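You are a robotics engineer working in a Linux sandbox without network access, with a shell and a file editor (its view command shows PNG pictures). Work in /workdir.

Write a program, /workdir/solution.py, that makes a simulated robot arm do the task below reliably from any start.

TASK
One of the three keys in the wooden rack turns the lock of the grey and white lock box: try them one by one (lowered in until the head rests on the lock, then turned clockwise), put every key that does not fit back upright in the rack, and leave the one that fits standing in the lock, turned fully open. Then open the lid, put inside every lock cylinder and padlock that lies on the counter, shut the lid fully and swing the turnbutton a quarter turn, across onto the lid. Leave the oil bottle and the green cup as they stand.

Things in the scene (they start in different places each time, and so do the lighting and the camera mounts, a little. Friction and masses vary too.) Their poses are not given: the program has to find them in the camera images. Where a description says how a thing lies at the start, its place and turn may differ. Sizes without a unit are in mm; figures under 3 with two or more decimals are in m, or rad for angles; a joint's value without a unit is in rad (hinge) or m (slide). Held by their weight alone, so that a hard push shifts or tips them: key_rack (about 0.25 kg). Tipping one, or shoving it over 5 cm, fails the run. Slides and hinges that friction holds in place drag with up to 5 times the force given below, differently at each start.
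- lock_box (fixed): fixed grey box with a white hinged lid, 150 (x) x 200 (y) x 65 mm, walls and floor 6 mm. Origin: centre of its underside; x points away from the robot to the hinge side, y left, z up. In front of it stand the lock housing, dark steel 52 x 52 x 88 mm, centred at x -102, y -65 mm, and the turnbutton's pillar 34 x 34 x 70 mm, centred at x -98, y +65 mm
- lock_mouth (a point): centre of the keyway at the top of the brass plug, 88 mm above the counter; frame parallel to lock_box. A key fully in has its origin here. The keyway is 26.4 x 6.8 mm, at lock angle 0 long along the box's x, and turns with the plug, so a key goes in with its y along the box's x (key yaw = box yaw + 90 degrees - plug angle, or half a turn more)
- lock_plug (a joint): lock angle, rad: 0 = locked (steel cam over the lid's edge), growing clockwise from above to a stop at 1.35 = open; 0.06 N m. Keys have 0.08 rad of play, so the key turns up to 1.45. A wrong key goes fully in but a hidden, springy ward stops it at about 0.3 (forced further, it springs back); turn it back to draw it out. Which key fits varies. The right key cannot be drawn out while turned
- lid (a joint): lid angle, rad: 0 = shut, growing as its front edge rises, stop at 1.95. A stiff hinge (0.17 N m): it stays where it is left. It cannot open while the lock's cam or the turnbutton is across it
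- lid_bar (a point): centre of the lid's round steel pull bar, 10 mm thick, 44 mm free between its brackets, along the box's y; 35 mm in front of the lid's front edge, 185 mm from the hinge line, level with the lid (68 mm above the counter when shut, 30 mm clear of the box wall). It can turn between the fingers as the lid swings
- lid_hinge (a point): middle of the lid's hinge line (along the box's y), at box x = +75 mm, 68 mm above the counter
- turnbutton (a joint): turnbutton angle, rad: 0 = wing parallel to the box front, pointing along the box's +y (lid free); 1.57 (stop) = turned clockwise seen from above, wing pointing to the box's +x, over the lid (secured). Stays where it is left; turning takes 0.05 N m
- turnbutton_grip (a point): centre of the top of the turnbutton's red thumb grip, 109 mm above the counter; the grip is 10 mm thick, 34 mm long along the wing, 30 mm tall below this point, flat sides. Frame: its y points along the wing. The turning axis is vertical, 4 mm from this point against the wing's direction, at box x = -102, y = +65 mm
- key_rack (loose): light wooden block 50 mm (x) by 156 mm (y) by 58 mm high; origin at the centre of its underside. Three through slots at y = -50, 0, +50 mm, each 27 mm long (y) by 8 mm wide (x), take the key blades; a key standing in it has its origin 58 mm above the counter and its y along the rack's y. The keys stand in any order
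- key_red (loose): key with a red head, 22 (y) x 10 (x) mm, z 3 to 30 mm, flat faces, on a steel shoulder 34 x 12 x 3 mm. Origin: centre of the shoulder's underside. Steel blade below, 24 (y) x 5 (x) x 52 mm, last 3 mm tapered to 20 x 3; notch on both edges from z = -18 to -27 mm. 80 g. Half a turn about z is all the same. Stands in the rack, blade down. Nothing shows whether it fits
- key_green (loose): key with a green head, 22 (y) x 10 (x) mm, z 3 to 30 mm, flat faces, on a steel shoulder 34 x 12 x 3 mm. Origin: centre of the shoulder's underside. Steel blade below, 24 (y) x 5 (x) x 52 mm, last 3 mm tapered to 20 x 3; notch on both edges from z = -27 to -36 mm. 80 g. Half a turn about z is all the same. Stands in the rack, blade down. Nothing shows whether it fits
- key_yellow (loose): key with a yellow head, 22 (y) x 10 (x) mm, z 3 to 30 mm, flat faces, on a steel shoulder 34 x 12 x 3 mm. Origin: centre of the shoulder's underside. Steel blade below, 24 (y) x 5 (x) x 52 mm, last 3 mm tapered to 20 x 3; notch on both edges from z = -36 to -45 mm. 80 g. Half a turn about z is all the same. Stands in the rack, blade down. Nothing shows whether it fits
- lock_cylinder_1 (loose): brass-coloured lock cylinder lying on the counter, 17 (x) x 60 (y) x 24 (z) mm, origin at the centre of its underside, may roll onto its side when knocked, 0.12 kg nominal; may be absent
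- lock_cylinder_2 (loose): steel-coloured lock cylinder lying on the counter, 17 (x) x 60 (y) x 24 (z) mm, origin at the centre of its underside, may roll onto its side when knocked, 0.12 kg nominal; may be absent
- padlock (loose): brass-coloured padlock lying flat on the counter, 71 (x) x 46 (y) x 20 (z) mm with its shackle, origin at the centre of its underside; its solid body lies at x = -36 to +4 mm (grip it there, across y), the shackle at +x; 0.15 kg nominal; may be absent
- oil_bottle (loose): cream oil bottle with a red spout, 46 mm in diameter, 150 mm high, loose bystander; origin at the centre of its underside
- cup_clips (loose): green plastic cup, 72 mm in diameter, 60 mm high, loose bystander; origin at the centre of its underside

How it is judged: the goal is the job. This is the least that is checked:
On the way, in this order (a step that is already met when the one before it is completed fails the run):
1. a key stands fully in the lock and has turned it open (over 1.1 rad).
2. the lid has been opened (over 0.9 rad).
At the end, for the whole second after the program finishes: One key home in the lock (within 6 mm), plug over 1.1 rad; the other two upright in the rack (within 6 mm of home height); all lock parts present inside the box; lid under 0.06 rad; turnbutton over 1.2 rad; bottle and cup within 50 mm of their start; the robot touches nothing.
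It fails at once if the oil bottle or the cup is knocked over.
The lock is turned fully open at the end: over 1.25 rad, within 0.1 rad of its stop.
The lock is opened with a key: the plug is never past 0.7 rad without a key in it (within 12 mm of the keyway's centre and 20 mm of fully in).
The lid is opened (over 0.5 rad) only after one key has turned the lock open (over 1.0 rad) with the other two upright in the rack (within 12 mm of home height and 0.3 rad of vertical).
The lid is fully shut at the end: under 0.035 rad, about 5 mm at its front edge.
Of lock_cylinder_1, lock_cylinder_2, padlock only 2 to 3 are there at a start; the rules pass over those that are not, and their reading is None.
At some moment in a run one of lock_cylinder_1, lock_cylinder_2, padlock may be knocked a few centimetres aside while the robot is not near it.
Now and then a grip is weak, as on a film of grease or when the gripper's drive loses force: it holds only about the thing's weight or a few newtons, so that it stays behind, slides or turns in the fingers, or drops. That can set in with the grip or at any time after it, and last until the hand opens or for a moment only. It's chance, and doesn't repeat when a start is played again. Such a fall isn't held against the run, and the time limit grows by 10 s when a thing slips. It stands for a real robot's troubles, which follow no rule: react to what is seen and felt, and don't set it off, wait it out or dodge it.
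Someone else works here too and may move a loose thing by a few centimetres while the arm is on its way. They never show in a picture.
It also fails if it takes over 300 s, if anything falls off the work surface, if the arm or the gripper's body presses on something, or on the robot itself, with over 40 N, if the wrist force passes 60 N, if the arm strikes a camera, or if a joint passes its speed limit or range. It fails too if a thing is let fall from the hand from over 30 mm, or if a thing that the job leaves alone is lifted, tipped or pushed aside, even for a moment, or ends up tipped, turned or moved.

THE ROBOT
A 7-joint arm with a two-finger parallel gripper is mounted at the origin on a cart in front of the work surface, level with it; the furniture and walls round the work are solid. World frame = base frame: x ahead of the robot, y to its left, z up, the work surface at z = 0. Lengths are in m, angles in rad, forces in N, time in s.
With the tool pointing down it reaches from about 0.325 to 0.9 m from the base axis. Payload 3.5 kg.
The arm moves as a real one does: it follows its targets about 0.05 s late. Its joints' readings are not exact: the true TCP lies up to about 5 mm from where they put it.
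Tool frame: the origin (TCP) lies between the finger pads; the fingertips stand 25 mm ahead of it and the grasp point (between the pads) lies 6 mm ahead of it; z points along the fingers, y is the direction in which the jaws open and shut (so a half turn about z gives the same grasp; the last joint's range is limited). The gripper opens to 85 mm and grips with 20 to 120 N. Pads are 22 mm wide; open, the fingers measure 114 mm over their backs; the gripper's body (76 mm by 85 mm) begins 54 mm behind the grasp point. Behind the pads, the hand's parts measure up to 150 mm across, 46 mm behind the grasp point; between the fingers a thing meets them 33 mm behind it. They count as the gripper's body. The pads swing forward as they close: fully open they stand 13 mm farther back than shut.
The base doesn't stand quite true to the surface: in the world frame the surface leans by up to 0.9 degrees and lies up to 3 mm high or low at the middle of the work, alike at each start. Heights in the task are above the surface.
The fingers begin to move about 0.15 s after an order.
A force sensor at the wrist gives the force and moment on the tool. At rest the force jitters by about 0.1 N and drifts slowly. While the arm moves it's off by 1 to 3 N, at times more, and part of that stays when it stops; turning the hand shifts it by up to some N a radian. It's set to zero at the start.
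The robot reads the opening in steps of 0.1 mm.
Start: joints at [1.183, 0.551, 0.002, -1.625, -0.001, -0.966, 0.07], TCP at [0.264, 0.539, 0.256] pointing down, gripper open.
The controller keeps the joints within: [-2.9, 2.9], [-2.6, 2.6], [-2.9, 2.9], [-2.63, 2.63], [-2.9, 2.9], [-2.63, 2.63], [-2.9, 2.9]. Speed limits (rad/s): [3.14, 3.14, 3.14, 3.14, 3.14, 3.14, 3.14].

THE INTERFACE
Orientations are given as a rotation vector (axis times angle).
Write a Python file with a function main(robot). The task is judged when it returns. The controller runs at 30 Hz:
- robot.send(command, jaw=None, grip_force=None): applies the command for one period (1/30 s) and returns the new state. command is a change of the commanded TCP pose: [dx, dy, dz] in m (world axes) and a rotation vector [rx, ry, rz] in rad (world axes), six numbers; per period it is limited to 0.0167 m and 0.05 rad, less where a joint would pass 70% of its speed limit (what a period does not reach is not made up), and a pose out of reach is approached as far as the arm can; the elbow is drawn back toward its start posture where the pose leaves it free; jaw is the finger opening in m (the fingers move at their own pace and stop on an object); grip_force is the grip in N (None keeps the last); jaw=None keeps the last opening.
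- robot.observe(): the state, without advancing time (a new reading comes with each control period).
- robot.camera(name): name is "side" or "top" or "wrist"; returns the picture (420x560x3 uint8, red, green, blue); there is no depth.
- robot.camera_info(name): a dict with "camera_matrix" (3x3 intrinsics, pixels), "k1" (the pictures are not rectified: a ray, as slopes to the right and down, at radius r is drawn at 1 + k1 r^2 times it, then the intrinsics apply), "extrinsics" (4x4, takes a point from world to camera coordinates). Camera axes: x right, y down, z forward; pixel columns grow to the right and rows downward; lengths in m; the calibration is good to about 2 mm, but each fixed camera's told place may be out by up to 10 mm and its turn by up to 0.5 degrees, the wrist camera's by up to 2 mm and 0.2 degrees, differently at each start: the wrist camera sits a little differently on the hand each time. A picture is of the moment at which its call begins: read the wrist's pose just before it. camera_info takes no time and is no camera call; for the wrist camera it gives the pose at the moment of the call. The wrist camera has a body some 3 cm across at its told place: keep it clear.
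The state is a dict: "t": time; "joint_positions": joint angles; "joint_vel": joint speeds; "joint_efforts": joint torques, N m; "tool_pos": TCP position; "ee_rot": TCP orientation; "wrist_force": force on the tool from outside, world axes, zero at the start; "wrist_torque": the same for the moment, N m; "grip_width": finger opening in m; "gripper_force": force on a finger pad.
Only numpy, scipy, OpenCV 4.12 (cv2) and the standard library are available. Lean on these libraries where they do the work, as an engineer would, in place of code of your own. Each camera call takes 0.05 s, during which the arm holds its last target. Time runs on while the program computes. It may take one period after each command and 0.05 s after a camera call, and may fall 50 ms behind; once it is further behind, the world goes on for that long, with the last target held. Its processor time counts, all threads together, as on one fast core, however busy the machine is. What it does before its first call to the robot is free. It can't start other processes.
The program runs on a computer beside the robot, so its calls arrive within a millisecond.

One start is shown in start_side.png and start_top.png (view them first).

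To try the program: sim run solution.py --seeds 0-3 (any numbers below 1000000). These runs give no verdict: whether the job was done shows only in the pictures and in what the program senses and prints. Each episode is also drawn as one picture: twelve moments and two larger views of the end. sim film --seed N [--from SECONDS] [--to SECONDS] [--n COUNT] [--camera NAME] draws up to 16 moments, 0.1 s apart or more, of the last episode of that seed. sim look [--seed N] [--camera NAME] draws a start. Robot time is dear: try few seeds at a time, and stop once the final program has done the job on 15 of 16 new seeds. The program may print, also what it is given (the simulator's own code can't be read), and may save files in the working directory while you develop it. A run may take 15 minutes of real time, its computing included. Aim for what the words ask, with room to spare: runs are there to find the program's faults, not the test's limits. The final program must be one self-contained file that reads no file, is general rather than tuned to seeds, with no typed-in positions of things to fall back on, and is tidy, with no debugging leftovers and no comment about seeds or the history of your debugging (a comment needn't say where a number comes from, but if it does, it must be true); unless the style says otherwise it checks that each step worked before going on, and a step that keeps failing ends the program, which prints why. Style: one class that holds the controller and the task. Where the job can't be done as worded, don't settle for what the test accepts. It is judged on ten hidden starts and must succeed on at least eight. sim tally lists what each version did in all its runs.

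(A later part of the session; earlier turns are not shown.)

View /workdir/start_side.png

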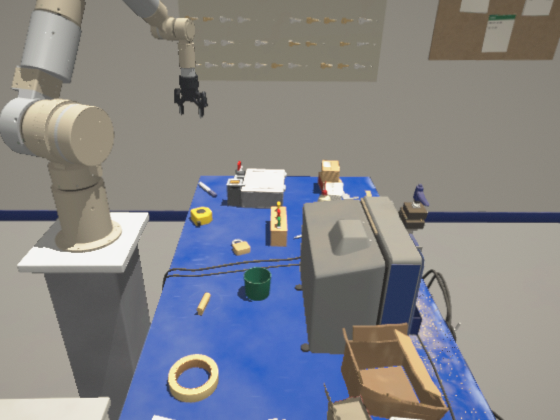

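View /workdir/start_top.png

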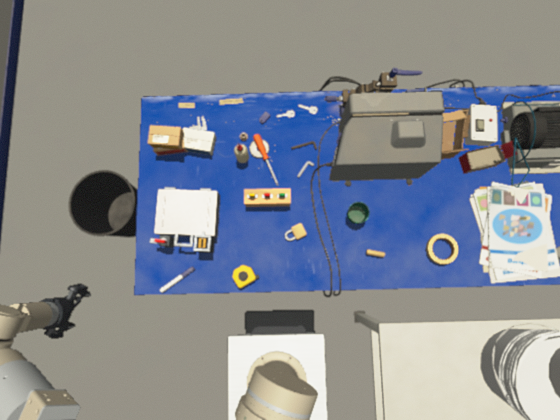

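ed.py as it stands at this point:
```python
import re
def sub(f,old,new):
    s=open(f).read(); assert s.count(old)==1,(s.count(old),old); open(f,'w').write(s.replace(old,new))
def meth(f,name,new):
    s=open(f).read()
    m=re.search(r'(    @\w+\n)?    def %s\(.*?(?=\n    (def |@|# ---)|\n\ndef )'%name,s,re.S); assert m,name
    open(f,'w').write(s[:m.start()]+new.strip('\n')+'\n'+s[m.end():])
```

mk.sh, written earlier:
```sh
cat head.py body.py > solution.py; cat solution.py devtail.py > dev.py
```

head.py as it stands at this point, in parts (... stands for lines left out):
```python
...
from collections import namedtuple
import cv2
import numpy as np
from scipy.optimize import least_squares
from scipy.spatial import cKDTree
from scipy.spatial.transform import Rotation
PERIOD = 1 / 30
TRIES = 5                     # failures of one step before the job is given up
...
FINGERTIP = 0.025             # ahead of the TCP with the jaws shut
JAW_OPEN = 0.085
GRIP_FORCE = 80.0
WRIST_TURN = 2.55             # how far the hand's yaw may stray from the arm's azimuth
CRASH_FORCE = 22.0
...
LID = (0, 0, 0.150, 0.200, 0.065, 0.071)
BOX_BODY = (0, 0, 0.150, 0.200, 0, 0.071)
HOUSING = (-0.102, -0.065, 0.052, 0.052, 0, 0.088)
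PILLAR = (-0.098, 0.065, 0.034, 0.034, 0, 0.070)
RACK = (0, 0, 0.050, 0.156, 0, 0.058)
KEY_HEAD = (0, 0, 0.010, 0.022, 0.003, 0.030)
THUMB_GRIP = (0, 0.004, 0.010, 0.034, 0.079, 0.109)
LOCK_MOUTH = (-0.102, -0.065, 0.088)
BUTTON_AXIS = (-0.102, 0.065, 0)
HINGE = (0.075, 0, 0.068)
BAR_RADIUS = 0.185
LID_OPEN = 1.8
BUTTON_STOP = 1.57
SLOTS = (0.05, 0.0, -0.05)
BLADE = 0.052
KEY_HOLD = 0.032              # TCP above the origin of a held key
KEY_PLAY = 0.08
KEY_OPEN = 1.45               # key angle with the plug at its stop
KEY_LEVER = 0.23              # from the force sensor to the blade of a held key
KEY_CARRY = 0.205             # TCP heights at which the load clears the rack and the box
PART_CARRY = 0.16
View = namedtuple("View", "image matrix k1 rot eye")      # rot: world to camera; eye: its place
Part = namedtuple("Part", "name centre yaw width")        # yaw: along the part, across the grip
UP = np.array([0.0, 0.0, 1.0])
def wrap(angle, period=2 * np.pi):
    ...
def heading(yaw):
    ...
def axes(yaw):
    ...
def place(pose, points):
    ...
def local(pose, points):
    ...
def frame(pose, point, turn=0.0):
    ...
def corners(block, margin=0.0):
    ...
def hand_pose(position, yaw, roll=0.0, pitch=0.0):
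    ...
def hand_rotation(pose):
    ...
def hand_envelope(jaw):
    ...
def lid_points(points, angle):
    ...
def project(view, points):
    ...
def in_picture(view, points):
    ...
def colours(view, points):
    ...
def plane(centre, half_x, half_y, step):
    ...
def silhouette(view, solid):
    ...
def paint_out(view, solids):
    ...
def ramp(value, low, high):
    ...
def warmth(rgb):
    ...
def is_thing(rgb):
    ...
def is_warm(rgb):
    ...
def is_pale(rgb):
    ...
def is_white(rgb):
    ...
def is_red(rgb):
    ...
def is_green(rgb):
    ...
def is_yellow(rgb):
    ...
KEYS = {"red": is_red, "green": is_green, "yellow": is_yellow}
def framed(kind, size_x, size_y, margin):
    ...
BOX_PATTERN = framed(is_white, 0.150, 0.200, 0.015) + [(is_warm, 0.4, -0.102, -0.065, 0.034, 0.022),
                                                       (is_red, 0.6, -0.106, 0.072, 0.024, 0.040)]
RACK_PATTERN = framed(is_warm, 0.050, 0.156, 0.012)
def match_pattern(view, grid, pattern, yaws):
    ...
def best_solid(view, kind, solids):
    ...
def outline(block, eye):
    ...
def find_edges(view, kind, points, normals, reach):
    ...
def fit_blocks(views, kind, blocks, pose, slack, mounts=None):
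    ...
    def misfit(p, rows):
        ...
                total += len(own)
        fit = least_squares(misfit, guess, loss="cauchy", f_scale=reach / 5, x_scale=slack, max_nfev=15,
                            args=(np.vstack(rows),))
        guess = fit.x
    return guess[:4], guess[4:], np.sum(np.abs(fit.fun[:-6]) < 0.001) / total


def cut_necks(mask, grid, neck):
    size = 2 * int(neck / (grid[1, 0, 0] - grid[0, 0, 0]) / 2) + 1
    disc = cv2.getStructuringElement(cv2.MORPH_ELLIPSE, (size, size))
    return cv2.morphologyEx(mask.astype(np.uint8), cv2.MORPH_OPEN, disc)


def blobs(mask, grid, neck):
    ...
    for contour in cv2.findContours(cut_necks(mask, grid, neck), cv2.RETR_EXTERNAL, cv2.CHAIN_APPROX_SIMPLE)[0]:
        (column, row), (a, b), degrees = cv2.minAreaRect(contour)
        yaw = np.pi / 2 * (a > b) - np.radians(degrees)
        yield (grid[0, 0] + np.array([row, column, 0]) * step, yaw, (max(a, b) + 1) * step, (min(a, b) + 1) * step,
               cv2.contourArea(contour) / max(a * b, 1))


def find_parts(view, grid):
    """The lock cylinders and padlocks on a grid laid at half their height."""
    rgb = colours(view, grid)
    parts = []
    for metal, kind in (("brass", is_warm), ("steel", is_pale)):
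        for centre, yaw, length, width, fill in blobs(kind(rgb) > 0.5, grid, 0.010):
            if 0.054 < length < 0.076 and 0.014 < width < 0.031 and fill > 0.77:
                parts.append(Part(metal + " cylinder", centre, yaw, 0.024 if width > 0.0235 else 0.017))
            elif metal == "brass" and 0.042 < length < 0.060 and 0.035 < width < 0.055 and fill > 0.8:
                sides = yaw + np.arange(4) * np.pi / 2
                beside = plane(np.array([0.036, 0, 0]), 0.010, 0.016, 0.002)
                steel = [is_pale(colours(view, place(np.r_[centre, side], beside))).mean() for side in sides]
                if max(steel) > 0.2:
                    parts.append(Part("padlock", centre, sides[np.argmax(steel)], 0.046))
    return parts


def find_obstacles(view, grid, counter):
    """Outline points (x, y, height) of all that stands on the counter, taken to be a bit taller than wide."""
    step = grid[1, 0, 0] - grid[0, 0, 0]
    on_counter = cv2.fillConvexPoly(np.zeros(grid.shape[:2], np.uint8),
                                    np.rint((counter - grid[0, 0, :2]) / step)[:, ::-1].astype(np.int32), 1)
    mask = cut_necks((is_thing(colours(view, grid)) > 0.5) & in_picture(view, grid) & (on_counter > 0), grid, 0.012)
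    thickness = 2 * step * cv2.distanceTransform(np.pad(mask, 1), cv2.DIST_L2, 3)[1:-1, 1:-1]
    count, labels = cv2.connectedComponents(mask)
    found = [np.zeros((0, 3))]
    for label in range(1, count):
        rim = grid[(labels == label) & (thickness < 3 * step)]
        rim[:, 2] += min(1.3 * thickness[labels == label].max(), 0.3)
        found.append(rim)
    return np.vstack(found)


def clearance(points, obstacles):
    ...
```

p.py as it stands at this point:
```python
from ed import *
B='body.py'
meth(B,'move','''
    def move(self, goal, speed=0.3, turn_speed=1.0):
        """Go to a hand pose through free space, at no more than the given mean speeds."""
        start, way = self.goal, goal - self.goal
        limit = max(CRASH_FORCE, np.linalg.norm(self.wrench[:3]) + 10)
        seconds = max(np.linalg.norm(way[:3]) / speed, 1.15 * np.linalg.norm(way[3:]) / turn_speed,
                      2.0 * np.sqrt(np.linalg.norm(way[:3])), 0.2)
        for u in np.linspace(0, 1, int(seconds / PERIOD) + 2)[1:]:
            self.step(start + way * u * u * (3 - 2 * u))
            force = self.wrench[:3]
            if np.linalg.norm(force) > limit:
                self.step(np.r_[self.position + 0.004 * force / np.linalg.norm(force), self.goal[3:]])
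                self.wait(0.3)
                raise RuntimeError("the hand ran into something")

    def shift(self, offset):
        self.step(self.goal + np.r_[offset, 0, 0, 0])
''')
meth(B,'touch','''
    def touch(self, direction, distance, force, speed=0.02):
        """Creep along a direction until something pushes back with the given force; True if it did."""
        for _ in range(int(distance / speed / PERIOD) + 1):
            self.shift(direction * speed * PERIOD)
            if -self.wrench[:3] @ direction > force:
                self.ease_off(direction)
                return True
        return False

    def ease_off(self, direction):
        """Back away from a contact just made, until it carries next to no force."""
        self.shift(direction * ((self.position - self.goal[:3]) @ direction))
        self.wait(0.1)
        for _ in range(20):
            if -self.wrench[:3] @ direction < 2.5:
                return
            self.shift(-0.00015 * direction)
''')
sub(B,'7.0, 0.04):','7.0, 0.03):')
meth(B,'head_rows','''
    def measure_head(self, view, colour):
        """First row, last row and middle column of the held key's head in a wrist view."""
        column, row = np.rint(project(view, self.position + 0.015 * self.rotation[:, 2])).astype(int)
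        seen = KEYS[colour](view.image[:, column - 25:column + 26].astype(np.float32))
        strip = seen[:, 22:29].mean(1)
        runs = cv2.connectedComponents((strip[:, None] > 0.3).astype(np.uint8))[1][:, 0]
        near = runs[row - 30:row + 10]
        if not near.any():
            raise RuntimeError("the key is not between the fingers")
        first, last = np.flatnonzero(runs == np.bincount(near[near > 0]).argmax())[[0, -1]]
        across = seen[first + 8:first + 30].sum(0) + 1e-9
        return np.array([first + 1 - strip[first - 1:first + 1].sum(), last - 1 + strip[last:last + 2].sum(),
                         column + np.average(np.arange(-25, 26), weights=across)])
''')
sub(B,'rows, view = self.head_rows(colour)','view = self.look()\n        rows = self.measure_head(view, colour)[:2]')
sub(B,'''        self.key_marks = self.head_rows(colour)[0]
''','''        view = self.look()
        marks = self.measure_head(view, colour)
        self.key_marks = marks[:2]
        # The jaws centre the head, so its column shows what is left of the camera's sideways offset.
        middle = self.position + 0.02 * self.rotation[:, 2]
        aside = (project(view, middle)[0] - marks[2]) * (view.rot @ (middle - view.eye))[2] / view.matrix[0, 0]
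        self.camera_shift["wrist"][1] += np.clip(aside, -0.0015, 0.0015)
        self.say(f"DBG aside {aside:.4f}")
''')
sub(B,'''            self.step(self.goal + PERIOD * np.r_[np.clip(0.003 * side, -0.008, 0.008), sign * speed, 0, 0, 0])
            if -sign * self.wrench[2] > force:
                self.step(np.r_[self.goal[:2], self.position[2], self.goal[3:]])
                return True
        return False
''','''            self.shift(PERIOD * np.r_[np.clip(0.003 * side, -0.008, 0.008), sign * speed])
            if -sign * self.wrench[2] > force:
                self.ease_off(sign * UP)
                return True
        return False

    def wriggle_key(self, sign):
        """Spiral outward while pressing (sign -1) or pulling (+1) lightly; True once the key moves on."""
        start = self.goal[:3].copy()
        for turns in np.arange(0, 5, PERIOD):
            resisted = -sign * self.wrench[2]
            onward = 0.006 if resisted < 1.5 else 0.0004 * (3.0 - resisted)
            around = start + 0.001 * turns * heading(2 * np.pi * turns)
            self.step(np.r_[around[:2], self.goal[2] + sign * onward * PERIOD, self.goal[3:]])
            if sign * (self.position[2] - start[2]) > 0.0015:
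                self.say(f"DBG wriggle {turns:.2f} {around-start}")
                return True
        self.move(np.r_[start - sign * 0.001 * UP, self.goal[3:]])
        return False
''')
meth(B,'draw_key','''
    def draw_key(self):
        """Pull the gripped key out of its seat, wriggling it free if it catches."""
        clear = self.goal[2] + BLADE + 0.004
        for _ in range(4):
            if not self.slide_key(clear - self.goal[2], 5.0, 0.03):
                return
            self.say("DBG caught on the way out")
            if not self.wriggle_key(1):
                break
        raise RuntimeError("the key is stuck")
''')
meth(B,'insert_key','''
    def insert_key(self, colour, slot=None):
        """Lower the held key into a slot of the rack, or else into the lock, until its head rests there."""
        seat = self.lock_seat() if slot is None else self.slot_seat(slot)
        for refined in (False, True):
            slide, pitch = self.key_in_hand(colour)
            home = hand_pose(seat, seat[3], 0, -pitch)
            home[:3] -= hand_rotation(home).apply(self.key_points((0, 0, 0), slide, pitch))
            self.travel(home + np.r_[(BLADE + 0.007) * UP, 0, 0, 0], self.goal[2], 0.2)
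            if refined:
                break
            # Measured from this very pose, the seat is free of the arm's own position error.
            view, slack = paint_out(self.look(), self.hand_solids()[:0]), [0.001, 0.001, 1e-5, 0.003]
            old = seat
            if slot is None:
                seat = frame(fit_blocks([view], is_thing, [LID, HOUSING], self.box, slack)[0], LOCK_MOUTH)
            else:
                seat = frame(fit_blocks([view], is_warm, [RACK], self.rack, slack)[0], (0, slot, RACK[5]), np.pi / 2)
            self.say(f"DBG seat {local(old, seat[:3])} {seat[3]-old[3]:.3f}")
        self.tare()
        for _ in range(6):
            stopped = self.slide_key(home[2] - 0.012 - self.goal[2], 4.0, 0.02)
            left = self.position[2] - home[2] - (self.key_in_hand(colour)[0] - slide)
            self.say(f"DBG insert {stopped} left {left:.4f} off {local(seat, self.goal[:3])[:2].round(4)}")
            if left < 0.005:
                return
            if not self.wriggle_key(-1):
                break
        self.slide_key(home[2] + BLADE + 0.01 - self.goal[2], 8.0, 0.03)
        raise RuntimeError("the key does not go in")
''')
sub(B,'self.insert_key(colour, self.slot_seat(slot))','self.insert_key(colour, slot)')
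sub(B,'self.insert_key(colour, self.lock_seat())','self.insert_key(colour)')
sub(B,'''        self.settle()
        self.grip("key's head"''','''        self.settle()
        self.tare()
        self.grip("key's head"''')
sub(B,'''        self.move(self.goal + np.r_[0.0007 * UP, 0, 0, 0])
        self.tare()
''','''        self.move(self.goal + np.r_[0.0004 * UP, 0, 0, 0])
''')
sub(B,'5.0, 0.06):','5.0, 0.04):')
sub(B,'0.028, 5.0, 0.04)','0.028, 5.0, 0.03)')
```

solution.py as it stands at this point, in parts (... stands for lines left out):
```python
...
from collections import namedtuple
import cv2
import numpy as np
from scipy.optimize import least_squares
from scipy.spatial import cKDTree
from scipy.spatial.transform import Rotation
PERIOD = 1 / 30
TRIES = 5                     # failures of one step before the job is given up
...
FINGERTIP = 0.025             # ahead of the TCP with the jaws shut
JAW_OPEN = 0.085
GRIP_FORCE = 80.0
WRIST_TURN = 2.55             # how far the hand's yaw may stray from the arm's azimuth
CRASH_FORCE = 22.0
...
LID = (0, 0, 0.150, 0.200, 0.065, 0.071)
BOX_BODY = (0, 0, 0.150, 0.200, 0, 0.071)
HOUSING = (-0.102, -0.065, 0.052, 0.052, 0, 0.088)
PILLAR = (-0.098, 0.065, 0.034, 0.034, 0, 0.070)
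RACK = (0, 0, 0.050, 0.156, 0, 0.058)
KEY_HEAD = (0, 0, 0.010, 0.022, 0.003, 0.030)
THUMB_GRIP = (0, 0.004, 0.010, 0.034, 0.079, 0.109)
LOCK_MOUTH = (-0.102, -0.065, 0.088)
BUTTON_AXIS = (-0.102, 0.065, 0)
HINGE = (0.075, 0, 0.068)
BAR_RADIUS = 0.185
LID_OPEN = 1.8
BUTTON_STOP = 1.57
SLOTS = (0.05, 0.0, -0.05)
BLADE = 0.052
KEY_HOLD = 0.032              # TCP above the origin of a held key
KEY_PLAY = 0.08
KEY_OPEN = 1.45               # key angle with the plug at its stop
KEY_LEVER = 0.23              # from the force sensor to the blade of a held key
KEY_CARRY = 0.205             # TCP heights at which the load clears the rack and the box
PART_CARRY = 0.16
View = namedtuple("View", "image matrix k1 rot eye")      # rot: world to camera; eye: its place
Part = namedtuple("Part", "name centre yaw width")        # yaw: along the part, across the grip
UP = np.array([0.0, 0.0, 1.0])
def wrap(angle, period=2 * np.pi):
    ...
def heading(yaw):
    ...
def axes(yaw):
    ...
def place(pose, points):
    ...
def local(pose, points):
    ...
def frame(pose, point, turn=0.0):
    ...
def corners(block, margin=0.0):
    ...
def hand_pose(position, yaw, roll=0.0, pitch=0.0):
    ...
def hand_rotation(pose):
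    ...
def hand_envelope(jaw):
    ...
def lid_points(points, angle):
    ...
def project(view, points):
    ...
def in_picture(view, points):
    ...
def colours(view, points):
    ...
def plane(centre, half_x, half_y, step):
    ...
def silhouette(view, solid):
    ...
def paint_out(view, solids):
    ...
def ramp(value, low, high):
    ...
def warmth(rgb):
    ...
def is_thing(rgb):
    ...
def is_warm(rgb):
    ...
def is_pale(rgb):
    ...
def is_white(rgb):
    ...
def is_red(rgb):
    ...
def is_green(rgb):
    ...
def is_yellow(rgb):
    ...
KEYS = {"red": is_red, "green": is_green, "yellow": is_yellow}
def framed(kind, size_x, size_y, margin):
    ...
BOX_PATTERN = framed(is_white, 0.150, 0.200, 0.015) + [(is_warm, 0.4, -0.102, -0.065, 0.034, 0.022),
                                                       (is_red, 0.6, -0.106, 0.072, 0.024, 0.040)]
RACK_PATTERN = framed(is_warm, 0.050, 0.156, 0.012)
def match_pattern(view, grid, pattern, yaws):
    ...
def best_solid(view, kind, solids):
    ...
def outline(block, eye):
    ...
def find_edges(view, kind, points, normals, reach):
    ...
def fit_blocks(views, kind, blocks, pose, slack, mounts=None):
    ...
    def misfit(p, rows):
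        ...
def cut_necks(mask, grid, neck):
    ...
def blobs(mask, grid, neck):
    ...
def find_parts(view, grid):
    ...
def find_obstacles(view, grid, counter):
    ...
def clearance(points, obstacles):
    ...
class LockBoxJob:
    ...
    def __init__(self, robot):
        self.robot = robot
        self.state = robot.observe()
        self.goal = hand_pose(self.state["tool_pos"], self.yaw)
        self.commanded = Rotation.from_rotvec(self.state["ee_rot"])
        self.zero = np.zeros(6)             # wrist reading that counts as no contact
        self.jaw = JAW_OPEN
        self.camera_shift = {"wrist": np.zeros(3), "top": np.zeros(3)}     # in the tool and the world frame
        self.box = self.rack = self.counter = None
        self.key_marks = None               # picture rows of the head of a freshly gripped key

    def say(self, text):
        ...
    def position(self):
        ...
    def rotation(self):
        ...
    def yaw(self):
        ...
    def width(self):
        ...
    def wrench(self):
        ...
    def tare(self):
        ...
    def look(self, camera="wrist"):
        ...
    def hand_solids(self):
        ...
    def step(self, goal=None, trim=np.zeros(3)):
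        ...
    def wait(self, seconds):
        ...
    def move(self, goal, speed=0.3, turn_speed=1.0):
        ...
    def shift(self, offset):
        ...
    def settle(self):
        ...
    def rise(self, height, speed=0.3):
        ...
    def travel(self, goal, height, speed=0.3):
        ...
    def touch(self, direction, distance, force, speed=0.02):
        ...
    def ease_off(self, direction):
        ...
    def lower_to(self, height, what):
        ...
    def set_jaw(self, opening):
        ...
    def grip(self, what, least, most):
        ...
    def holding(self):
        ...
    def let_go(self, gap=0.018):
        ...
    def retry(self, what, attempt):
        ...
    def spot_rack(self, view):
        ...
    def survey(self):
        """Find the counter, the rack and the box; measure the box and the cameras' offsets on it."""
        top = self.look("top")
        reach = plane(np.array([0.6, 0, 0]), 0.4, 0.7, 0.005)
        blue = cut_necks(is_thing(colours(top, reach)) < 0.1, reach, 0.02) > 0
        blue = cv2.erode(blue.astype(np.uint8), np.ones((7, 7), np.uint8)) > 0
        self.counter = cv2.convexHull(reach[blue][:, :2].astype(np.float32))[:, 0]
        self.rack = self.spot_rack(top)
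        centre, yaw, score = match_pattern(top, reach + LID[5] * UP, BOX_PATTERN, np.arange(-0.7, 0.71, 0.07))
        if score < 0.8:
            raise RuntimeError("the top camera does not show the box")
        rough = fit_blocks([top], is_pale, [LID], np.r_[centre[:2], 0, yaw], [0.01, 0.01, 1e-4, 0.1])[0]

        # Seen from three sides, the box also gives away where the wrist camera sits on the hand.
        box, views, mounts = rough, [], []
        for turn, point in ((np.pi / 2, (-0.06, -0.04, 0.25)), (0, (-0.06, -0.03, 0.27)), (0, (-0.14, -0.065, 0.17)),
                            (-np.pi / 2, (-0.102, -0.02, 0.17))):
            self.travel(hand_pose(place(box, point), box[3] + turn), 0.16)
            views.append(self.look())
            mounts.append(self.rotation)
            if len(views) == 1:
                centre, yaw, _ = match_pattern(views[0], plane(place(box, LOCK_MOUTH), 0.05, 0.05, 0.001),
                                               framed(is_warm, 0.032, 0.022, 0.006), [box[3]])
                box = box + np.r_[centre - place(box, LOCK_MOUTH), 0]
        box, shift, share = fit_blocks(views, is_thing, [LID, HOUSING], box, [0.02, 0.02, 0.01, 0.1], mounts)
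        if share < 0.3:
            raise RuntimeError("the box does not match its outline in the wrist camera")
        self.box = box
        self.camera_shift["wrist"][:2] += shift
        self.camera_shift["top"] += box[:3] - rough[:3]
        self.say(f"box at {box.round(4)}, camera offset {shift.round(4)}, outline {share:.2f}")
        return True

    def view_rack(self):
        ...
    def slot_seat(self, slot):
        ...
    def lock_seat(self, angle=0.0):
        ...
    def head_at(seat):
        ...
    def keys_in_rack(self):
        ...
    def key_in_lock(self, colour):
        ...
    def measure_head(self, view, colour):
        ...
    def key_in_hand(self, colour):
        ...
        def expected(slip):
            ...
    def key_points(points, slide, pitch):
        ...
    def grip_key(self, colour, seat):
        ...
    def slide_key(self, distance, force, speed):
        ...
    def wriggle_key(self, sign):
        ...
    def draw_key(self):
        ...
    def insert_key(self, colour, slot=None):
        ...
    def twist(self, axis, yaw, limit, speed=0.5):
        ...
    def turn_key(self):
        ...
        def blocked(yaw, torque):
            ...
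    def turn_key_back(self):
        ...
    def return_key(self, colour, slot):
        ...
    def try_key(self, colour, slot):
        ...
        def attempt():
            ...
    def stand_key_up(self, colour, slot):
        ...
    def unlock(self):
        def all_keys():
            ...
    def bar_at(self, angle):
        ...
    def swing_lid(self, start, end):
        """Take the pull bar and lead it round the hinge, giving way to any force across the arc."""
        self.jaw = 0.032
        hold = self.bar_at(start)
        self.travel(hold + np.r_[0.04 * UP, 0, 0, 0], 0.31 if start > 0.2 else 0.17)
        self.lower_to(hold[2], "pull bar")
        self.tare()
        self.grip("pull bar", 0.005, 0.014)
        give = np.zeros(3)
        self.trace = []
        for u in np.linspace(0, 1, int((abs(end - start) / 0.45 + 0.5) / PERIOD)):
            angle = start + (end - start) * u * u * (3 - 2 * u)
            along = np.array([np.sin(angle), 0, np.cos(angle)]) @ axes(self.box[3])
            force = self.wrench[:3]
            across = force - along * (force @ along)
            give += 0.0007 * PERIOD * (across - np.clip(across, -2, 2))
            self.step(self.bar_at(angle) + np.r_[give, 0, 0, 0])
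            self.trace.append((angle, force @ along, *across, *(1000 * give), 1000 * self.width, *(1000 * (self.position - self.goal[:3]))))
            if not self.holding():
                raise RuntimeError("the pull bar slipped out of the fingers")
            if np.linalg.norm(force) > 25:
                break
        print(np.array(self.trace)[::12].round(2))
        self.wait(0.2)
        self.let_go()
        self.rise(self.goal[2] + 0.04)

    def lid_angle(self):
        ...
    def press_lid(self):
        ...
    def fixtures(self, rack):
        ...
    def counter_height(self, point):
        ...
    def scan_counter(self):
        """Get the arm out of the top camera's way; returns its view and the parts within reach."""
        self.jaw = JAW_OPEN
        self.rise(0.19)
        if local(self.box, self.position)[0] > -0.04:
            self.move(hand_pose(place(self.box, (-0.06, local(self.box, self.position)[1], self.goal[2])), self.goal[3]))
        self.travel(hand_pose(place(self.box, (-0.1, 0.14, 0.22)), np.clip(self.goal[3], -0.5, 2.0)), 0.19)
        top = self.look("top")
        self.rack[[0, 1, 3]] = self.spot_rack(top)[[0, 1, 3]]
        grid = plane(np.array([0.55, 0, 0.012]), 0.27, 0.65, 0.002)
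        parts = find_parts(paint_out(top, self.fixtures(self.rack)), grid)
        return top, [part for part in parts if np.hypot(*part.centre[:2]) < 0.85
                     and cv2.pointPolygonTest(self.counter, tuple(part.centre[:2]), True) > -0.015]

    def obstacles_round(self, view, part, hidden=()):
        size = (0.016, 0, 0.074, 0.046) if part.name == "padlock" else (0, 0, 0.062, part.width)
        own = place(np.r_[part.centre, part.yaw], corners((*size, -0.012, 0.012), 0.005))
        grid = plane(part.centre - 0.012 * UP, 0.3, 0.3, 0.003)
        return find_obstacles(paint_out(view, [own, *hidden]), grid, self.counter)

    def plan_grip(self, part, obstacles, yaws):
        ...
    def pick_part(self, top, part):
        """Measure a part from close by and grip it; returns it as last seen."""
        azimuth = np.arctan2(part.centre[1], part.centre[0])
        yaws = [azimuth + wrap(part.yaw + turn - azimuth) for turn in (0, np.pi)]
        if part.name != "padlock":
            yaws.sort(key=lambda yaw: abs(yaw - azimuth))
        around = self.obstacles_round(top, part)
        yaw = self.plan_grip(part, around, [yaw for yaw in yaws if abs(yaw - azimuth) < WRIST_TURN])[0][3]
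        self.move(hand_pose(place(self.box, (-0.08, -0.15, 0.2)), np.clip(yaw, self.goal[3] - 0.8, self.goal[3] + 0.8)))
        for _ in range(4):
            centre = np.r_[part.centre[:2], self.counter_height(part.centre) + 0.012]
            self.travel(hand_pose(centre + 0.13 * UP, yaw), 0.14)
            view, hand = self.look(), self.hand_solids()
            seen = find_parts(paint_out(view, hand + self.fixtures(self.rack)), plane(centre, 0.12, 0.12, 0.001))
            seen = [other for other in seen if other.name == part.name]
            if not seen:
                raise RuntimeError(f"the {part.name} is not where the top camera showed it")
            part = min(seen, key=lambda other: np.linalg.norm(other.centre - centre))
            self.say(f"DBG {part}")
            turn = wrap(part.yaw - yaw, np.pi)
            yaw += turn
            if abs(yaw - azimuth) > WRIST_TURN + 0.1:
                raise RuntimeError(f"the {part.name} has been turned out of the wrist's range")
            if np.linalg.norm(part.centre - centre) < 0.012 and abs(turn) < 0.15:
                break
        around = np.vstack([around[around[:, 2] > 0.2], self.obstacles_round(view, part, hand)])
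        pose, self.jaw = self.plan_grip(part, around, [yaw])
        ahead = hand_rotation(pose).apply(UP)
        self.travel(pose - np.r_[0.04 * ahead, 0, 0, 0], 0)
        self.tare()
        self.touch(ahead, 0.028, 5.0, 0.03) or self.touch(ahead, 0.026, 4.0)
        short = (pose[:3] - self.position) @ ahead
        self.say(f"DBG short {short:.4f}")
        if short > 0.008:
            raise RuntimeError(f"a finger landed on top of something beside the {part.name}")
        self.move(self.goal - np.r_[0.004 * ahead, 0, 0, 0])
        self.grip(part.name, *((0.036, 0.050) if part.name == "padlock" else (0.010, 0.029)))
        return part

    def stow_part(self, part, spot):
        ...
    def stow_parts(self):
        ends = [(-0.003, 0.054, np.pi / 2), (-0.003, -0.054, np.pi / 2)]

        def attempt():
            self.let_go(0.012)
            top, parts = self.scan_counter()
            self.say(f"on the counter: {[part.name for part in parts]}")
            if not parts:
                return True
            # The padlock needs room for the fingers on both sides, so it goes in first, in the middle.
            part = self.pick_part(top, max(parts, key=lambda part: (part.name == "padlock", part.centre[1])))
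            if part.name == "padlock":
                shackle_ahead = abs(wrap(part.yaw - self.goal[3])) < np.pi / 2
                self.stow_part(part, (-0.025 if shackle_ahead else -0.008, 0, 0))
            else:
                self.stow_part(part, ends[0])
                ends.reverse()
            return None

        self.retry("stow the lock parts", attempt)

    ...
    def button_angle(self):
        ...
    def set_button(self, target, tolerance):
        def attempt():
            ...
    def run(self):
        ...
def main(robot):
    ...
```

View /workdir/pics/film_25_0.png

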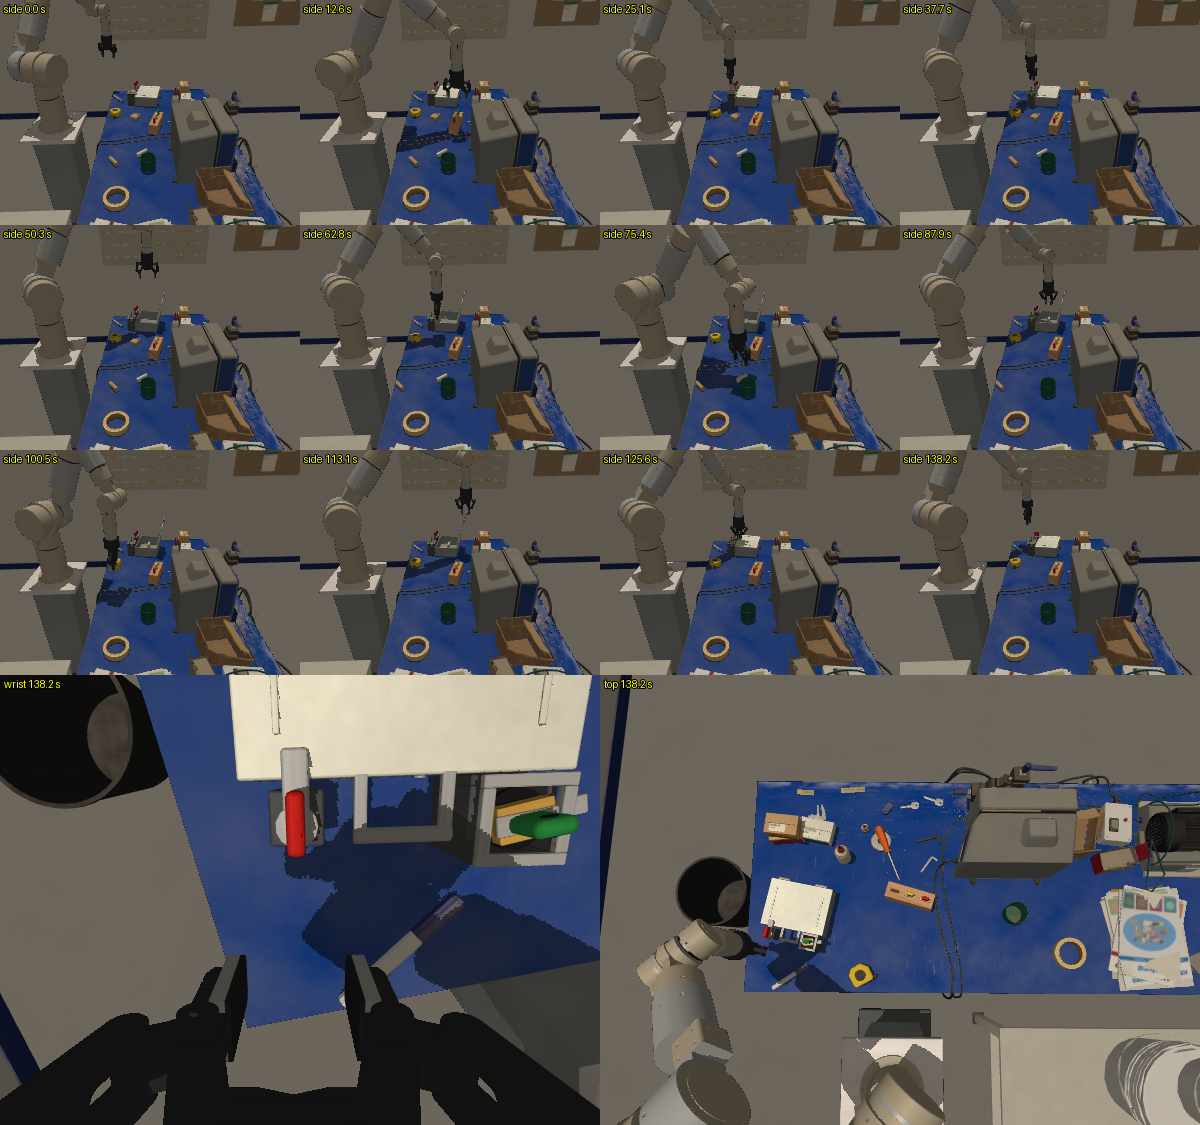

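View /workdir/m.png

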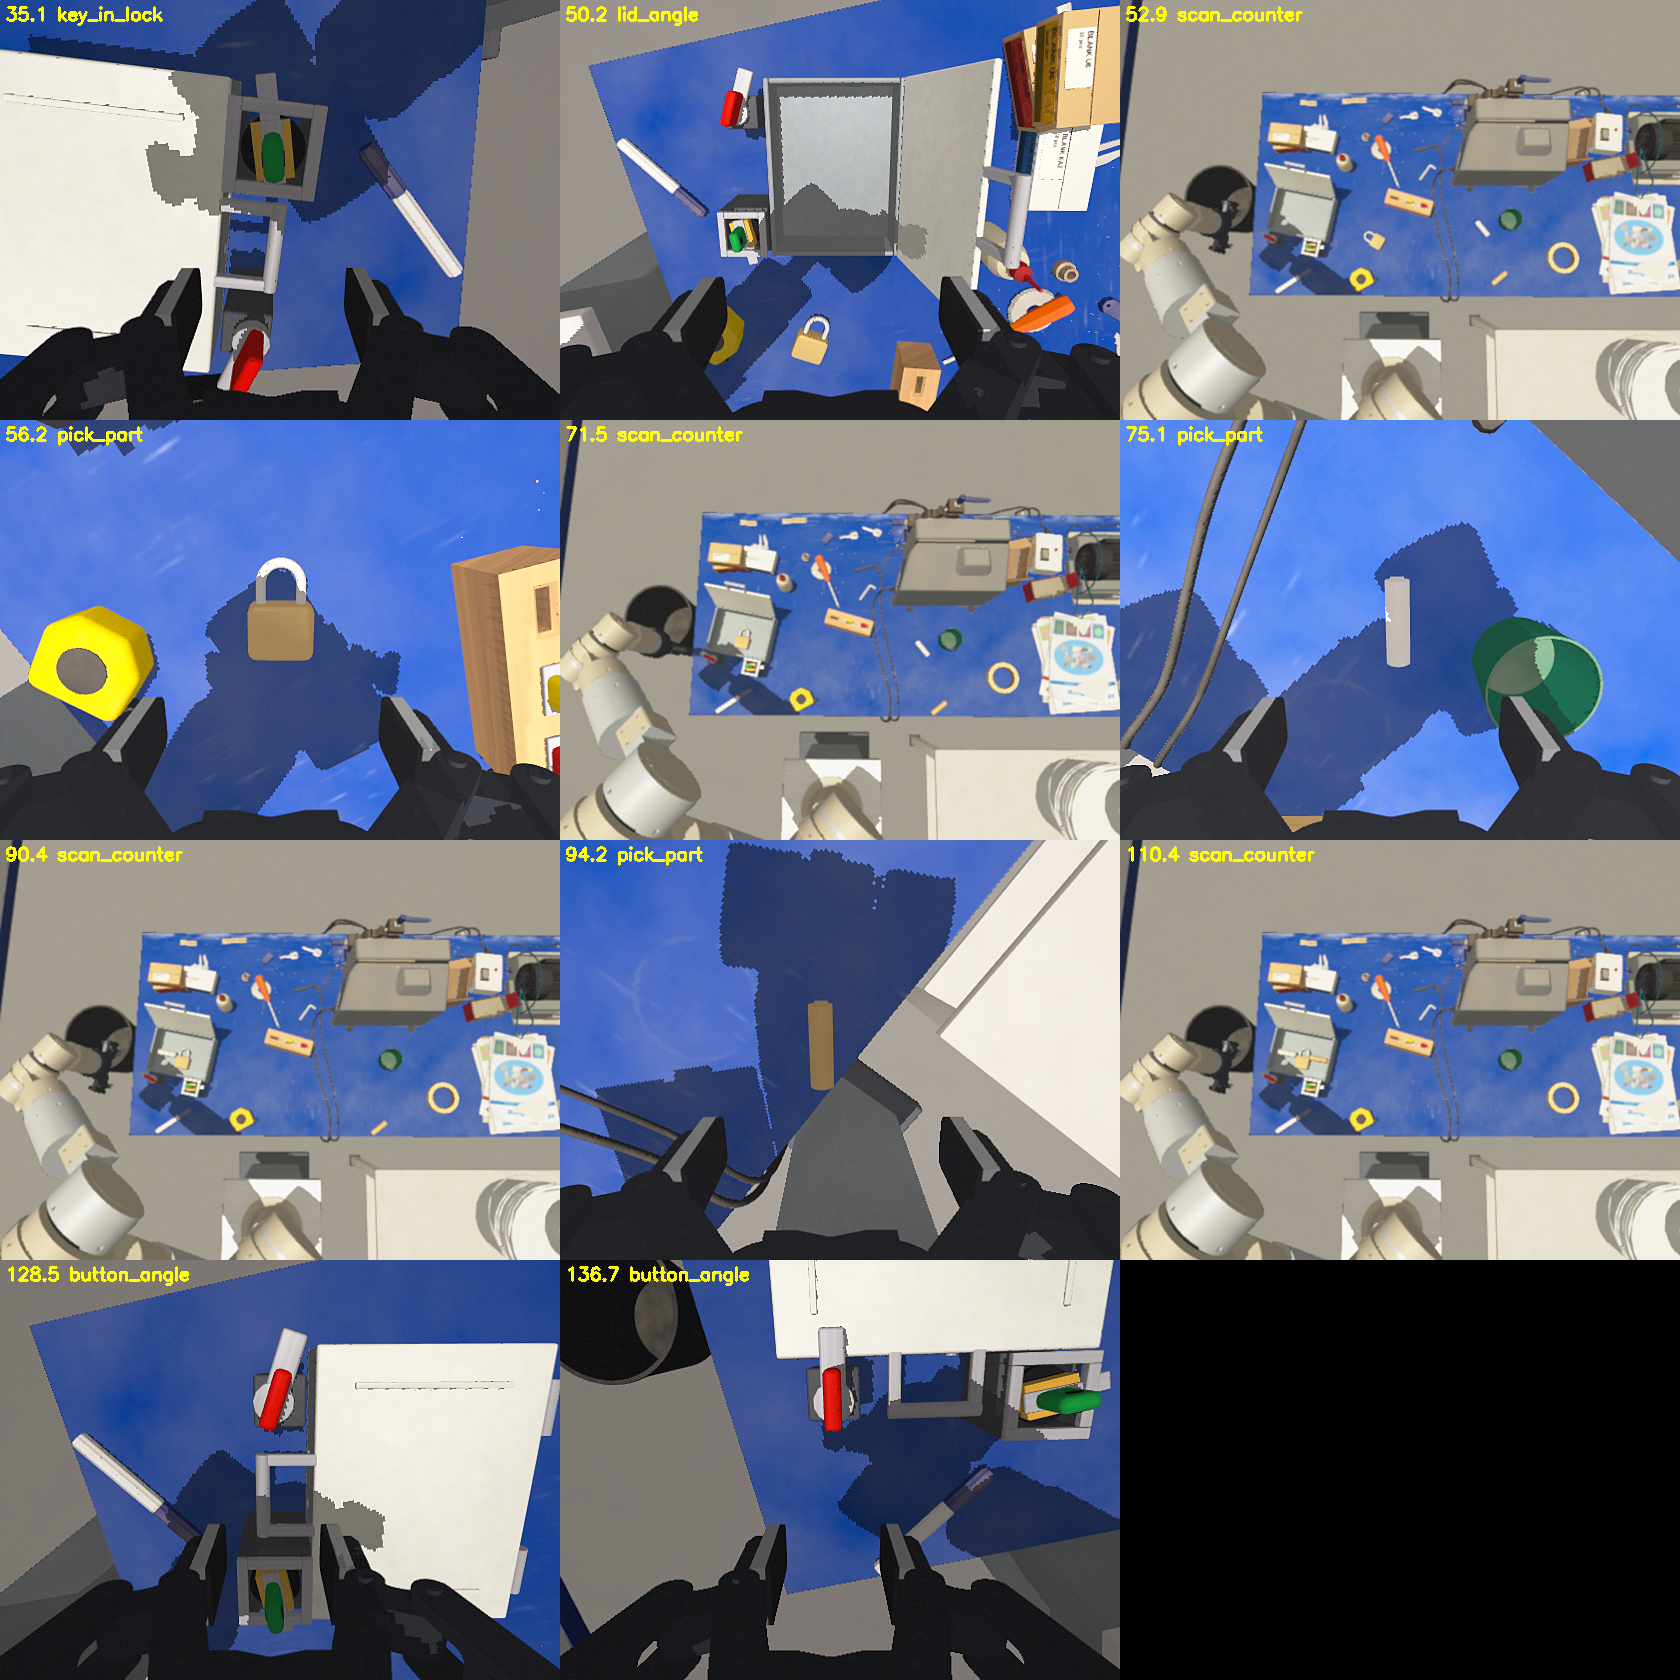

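```bash
cd /workdir; cat > p.py <<'E'
from ed import *
H='head.py';B='body.py'
sub(H,'''def cut_necks(''','''def find_lid_angle(view, box):
    """The lid angle at which the edges of the lid and of its pull bar are best borne out, and how well."""
    image = cv2.GaussianBlur(view.image.astype(np.float32), (0, 0), 1.0)
    slopes = [cv2.Sobel(image, -1, *order, scale=1 / 8) for order in ((1, 0), (0, 1))]

    def edge(ends, aside=0.0):
        points = np.linspace(*ends, 24)
        normal = np.cross(ends[1] - ends[0], ends[0] - view.eye)
        pixels = project(view, points + aside * normal / np.linalg.norm(normal)).astype(np.float32)
        dx, dy = (pixels[-1] - pixels[0]) / (np.linalg.norm(pixels[-1] - pixels[0]) + 1e-6)
        gx, gy = (cv2.remap(slope, pixels[None], None, cv2.INTER_LINEAR)[0] for slope in slopes)
        return ramp((np.abs(gx * dy - gy * dx) - np.abs(gx * dx + gy * dy)).max(1), 1, 8).mean()

    angles, scores = np.arange(0, 1.96, 0.015), []
    for angle in angles:
        def on_lid(*ends):
            return place(box, lid_points(ends, angle))

        bar = on_lid((-0.110, -0.022, HINGE[2]), (-0.110, 0.022, HINGE[2]))
        rims = [max(edge(on_lid((*a, z), (*b, z))) for z in LID[4:])
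                for a, b in (((-0.075, -0.09), (-0.075, 0.09)), ((-0.07, 0.1), (0.03, 0.1)), ((-0.07, -0.1), (0.03, -0.1)))]
        scores.append(np.mean(rims + [edge(bar, side) for side in (-0.005, 0.005)]))
    return angles[np.argmax(scores)], max(scores), np.array(scores)


def cut_necks(''')
sub(H,'''def find_parts(view, grid):
    """The lock cylinders and padlocks on a grid laid at half their height."""
    rgb = colours(view, grid)
''','''def counter_mask(view, grid):
    """The cells of a grid that show the counter or something on it: the convex hull of its blue."""
    blue = cut_necks(is_thing(colours(view, grid)) < 0.1, grid, 0.012)
    if not blue.any():
        return blue > 0
    return cv2.fillConvexPoly(blue, cv2.convexHull(cv2.findNonZero(blue)), 1) > 0


def find_parts(view, grid, hidden):
    """The lock cylinders and padlocks on a grid laid at half their height, leaving out the hidden solids."""
    rgb = colours(paint_out(view, hidden), grid) * counter_mask(view, grid)[..., None]
''')
sub(H,'''def find_obstacles(view, grid, counter):''','''def find_obstacles(view, grid, hidden):''')
sub(H,'''    on_counter = cv2.fillConvexPoly(np.zeros(grid.shape[:2], np.uint8),
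                                    np.rint((counter - grid[0, 0, :2]) / step)[:, ::-1].astype(np.int32), 1)
    mask = cut_necks((is_thing(colours(view, grid)) > 0.5) & in_picture(view, grid) & (on_counter > 0), grid, 0.012)
''','''    things = is_thing(colours(paint_out(view, hidden), grid)) > 0.5
    mask = cut_necks(things & in_picture(view, grid) & counter_mask(view, grid), grid, 0.012)
''')
sub(B,'''        blue = cut_necks(is_thing(colours(top, reach)) < 0.1, reach, 0.02) > 0
        blue = cv2.erode(blue.astype(np.uint8), np.ones((7, 7), np.uint8)) > 0
        self.counter = cv2.convexHull(reach[blue][:, :2].astype(np.float32))[:, 0]
''','')
sub(B,'self.box = self.rack = self.counter = None','self.box = self.rack = None')
sub(B,'''        parts = find_parts(paint_out(top, self.fixtures(self.rack)), grid)
        return top, [part for part in parts if np.hypot(*part.centre[:2]) < 0.85
                     and cv2.pointPolygonTest(self.counter, tuple(part.centre[:2]), True) > -0.015]''','''        parts = find_parts(top, grid, self.fixtures(self.rack))
        return top, [part for part in parts if np.hypot(*part.centre[:2]) < 0.85]''')
sub(B,'''        grid = plane(part.centre - 0.012 * UP, 0.3, 0.3, 0.003)
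        return find_obstacles(paint_out(view, [own, *hidden]), grid, self.counter)''','''        return find_obstacles(view, plane(part.centre - 0.012 * UP, 0.5, 0.5, 0.003), [own, *hidden])''')
sub(B,'find_parts(paint_out(view, hand + self.fixtures(self.rack)), plane(centre, 0.12, 0.12, 0.001))','find_parts(view, plane(centre, 0.14, 0.14, 0.001), hand + self.fixtures(self.rack))')
sub(B,'(-0.003, 0.054, np.pi / 2), (-0.003, -0.054, np.pi / 2)','(-0.003, 0.058, np.pi / 2), (-0.003, -0.058, np.pi / 2)')
sub(B,'''        self.look()

    def press_lid''','''        angle, score, all = find_lid_angle(self.look(), self.box)
        self.say(f"DBG lid {angle:.3f} {score:.2f} second {all[np.abs(np.arange(len(all))*.015-angle)>.12].max():.2f}")
        return angle

    def press_lid''')
sub(B,"        print(np.array(self.trace)[::12].round(2))\n","        print(np.abs(self.trace).max(0).round(1))\n")
E
python3 p.py; sh mk.sh; cat dev.py > e5.py; cat >> e5.py <<'E'
def run(self):
    self.survey(); self.unlock(); a=self.lid_angle(); a=0
    for b in (.15,.45,.8,1.15,1.45,1.62,1.9):
        self.swing_lid(a,b); print('true',b); self.lid_angle(); a=b
Dev.run=run
E
sim run e5.py --seeds 1
```

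```text
seed 1: ran (96.8 s, 0.5 s of it while the program computed)
  peaks (forces smoothed over 0.04 s; joint_speed as a share of its limit): {'wrist_N': 11.95, 'joint_speed': 0.45}; upsets: ['lock_cylinder_2 knocked at 44.2 s']
  printed:
    [  8.8 s] box at [ 0.587   0.2001 -0.0024  0.1807], camera offset [0.0017 0.0024], outline 0.54
    [ 17.3 s] DBG aside 0.0001
    [ 19.2 s] DBG key in hand [254. 327.] [254. 327.] [-0.      0.0009]
    [ 21.7 s] DBG key in hand [254.1 327. ] [254. 327.] [-0.     -0.0033]
    [ 22.9 s] DBG seat [0.0005 0.0007 0.    ] -0.001
    [ 23.0 s] DBG key in hand [254.1 327.2] [254. 327.] [-0.0001  0.0005]
    [ 26.9 s] DBG key in hand [254.1 327. ] [254. 327.] [-0.    -0.003]
    [ 26.9 s] DBG insert True left 0.0023 off [-0.  0.]
    [[0.0, -0.01], [0.02, 0.0], [0.05, 0.01], [0.08, 0.03], [0.1, 0.28], [0.13, 0.27], [0.15, 0.27], [0.18, 0.27], [0.21, 0.27], [0.23, 0.27], [0.26, 0.27], [0.29, 0.27], [0.31, 0.27], [0.34, 0.26], [0.37, 0.27], [0.39, 0.27], [0.42, 0.26], [0.45, 0.26], [0.47, 0.25], [0.5, 0.26], [0.53, 0.26], [0.55, 0.26], [0.58, 0.25], [0.61, 0.25], [0.63, 0.25], [0.66, 0.26], [0.69, 0.26], [0.71, 0.25], [0.74, 0.24], [0.77, 0.24], [0.79, 0.25], [0.82, 0.24], [0.85, 0.24], [0.87, 0.24], [0.9, 0.24], [0.93, 0.24], [0.95, 0.24], [0.98, 0.23], [1.01, 0.23], [1.03, 0.23], [1.06, 0.23], [1.09, 0.23], [1.11, 0.23], [1.14, 0.23], [1.17, 0.22], [1.19, 0.23], [1.22, 0.22], [1.25, 0.22], [1.27, 0.23], [1.3, 0.22], [1.33, 0.22], [1.35, 0.21], [1.38, 0.22], [1.41, 0.22], [1.43, 0.22], [1.46, 0.36], [1.48, 0.67]]
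    [ 31.0 s] DBG turn True 1.48
    [ 31.1 s] the red key fits
    [ 32.9 s] DBG key in lock 1.46 0.80
    [ 37.5 s] DBG lid 0.015 0.98 second 0.58
    [0.2 6.2 5.8 3.4 0.7 1.4 0.1 0.  7.7 1.1 0.2 3.5]
    true 0.15
    [ 46.3 s] DBG lid 0.225 0.99 second 0.80
    [0.5 7.1 7.1 3.9 2.4 2.2 0.2 0.  7.7 3.7 0.2 4. ]
    true 0.45
    [ 54.9 s] DBG lid 0.405 0.98 second 0.61
    [0.8 8.  4.3 3.2 4.3 0.3 0.1 0.3 7.7 4.7 1.1 3.9]
    true 0.8
    [ 63.1 s] DBG lid 0.765 0.92 second 0.53
    [1.2 8.5 6.3 1.2 8.6 1.1 0.  2.5 7.6 7.9 1.3 2.6]
    true 1.15
    [ 71.2 s] DBG lid 1.170 0.86 second 0.53
    [1.4 7.7 2.6 1.1 9.4 0.  0.  2.5 7.7 5.4 1.  1.2]
    true 1.45
    [ 78.8 s] DBG lid 1.440 0.81 second 0.66
    [1.6 6.  0.5 1.1 5.8 0.  0.  0.6 7.9 2.9 0.4 0.3]
    true 1.62
    [ 86.5 s] DBG lid 1.620 0.86 second 0.66
    [1.9 8.3 2.3 1.2 7.8 0.  0.  1.1 7.9 3.5 0.9 0.8]
    true 1.9
    [ 95.3 s] DBG lid 1.905 0.83 second 0.66
    d/run_5869.pkl
seed 1 drawn, picture: /workdir/pics/film_26_1.png
1 run
```

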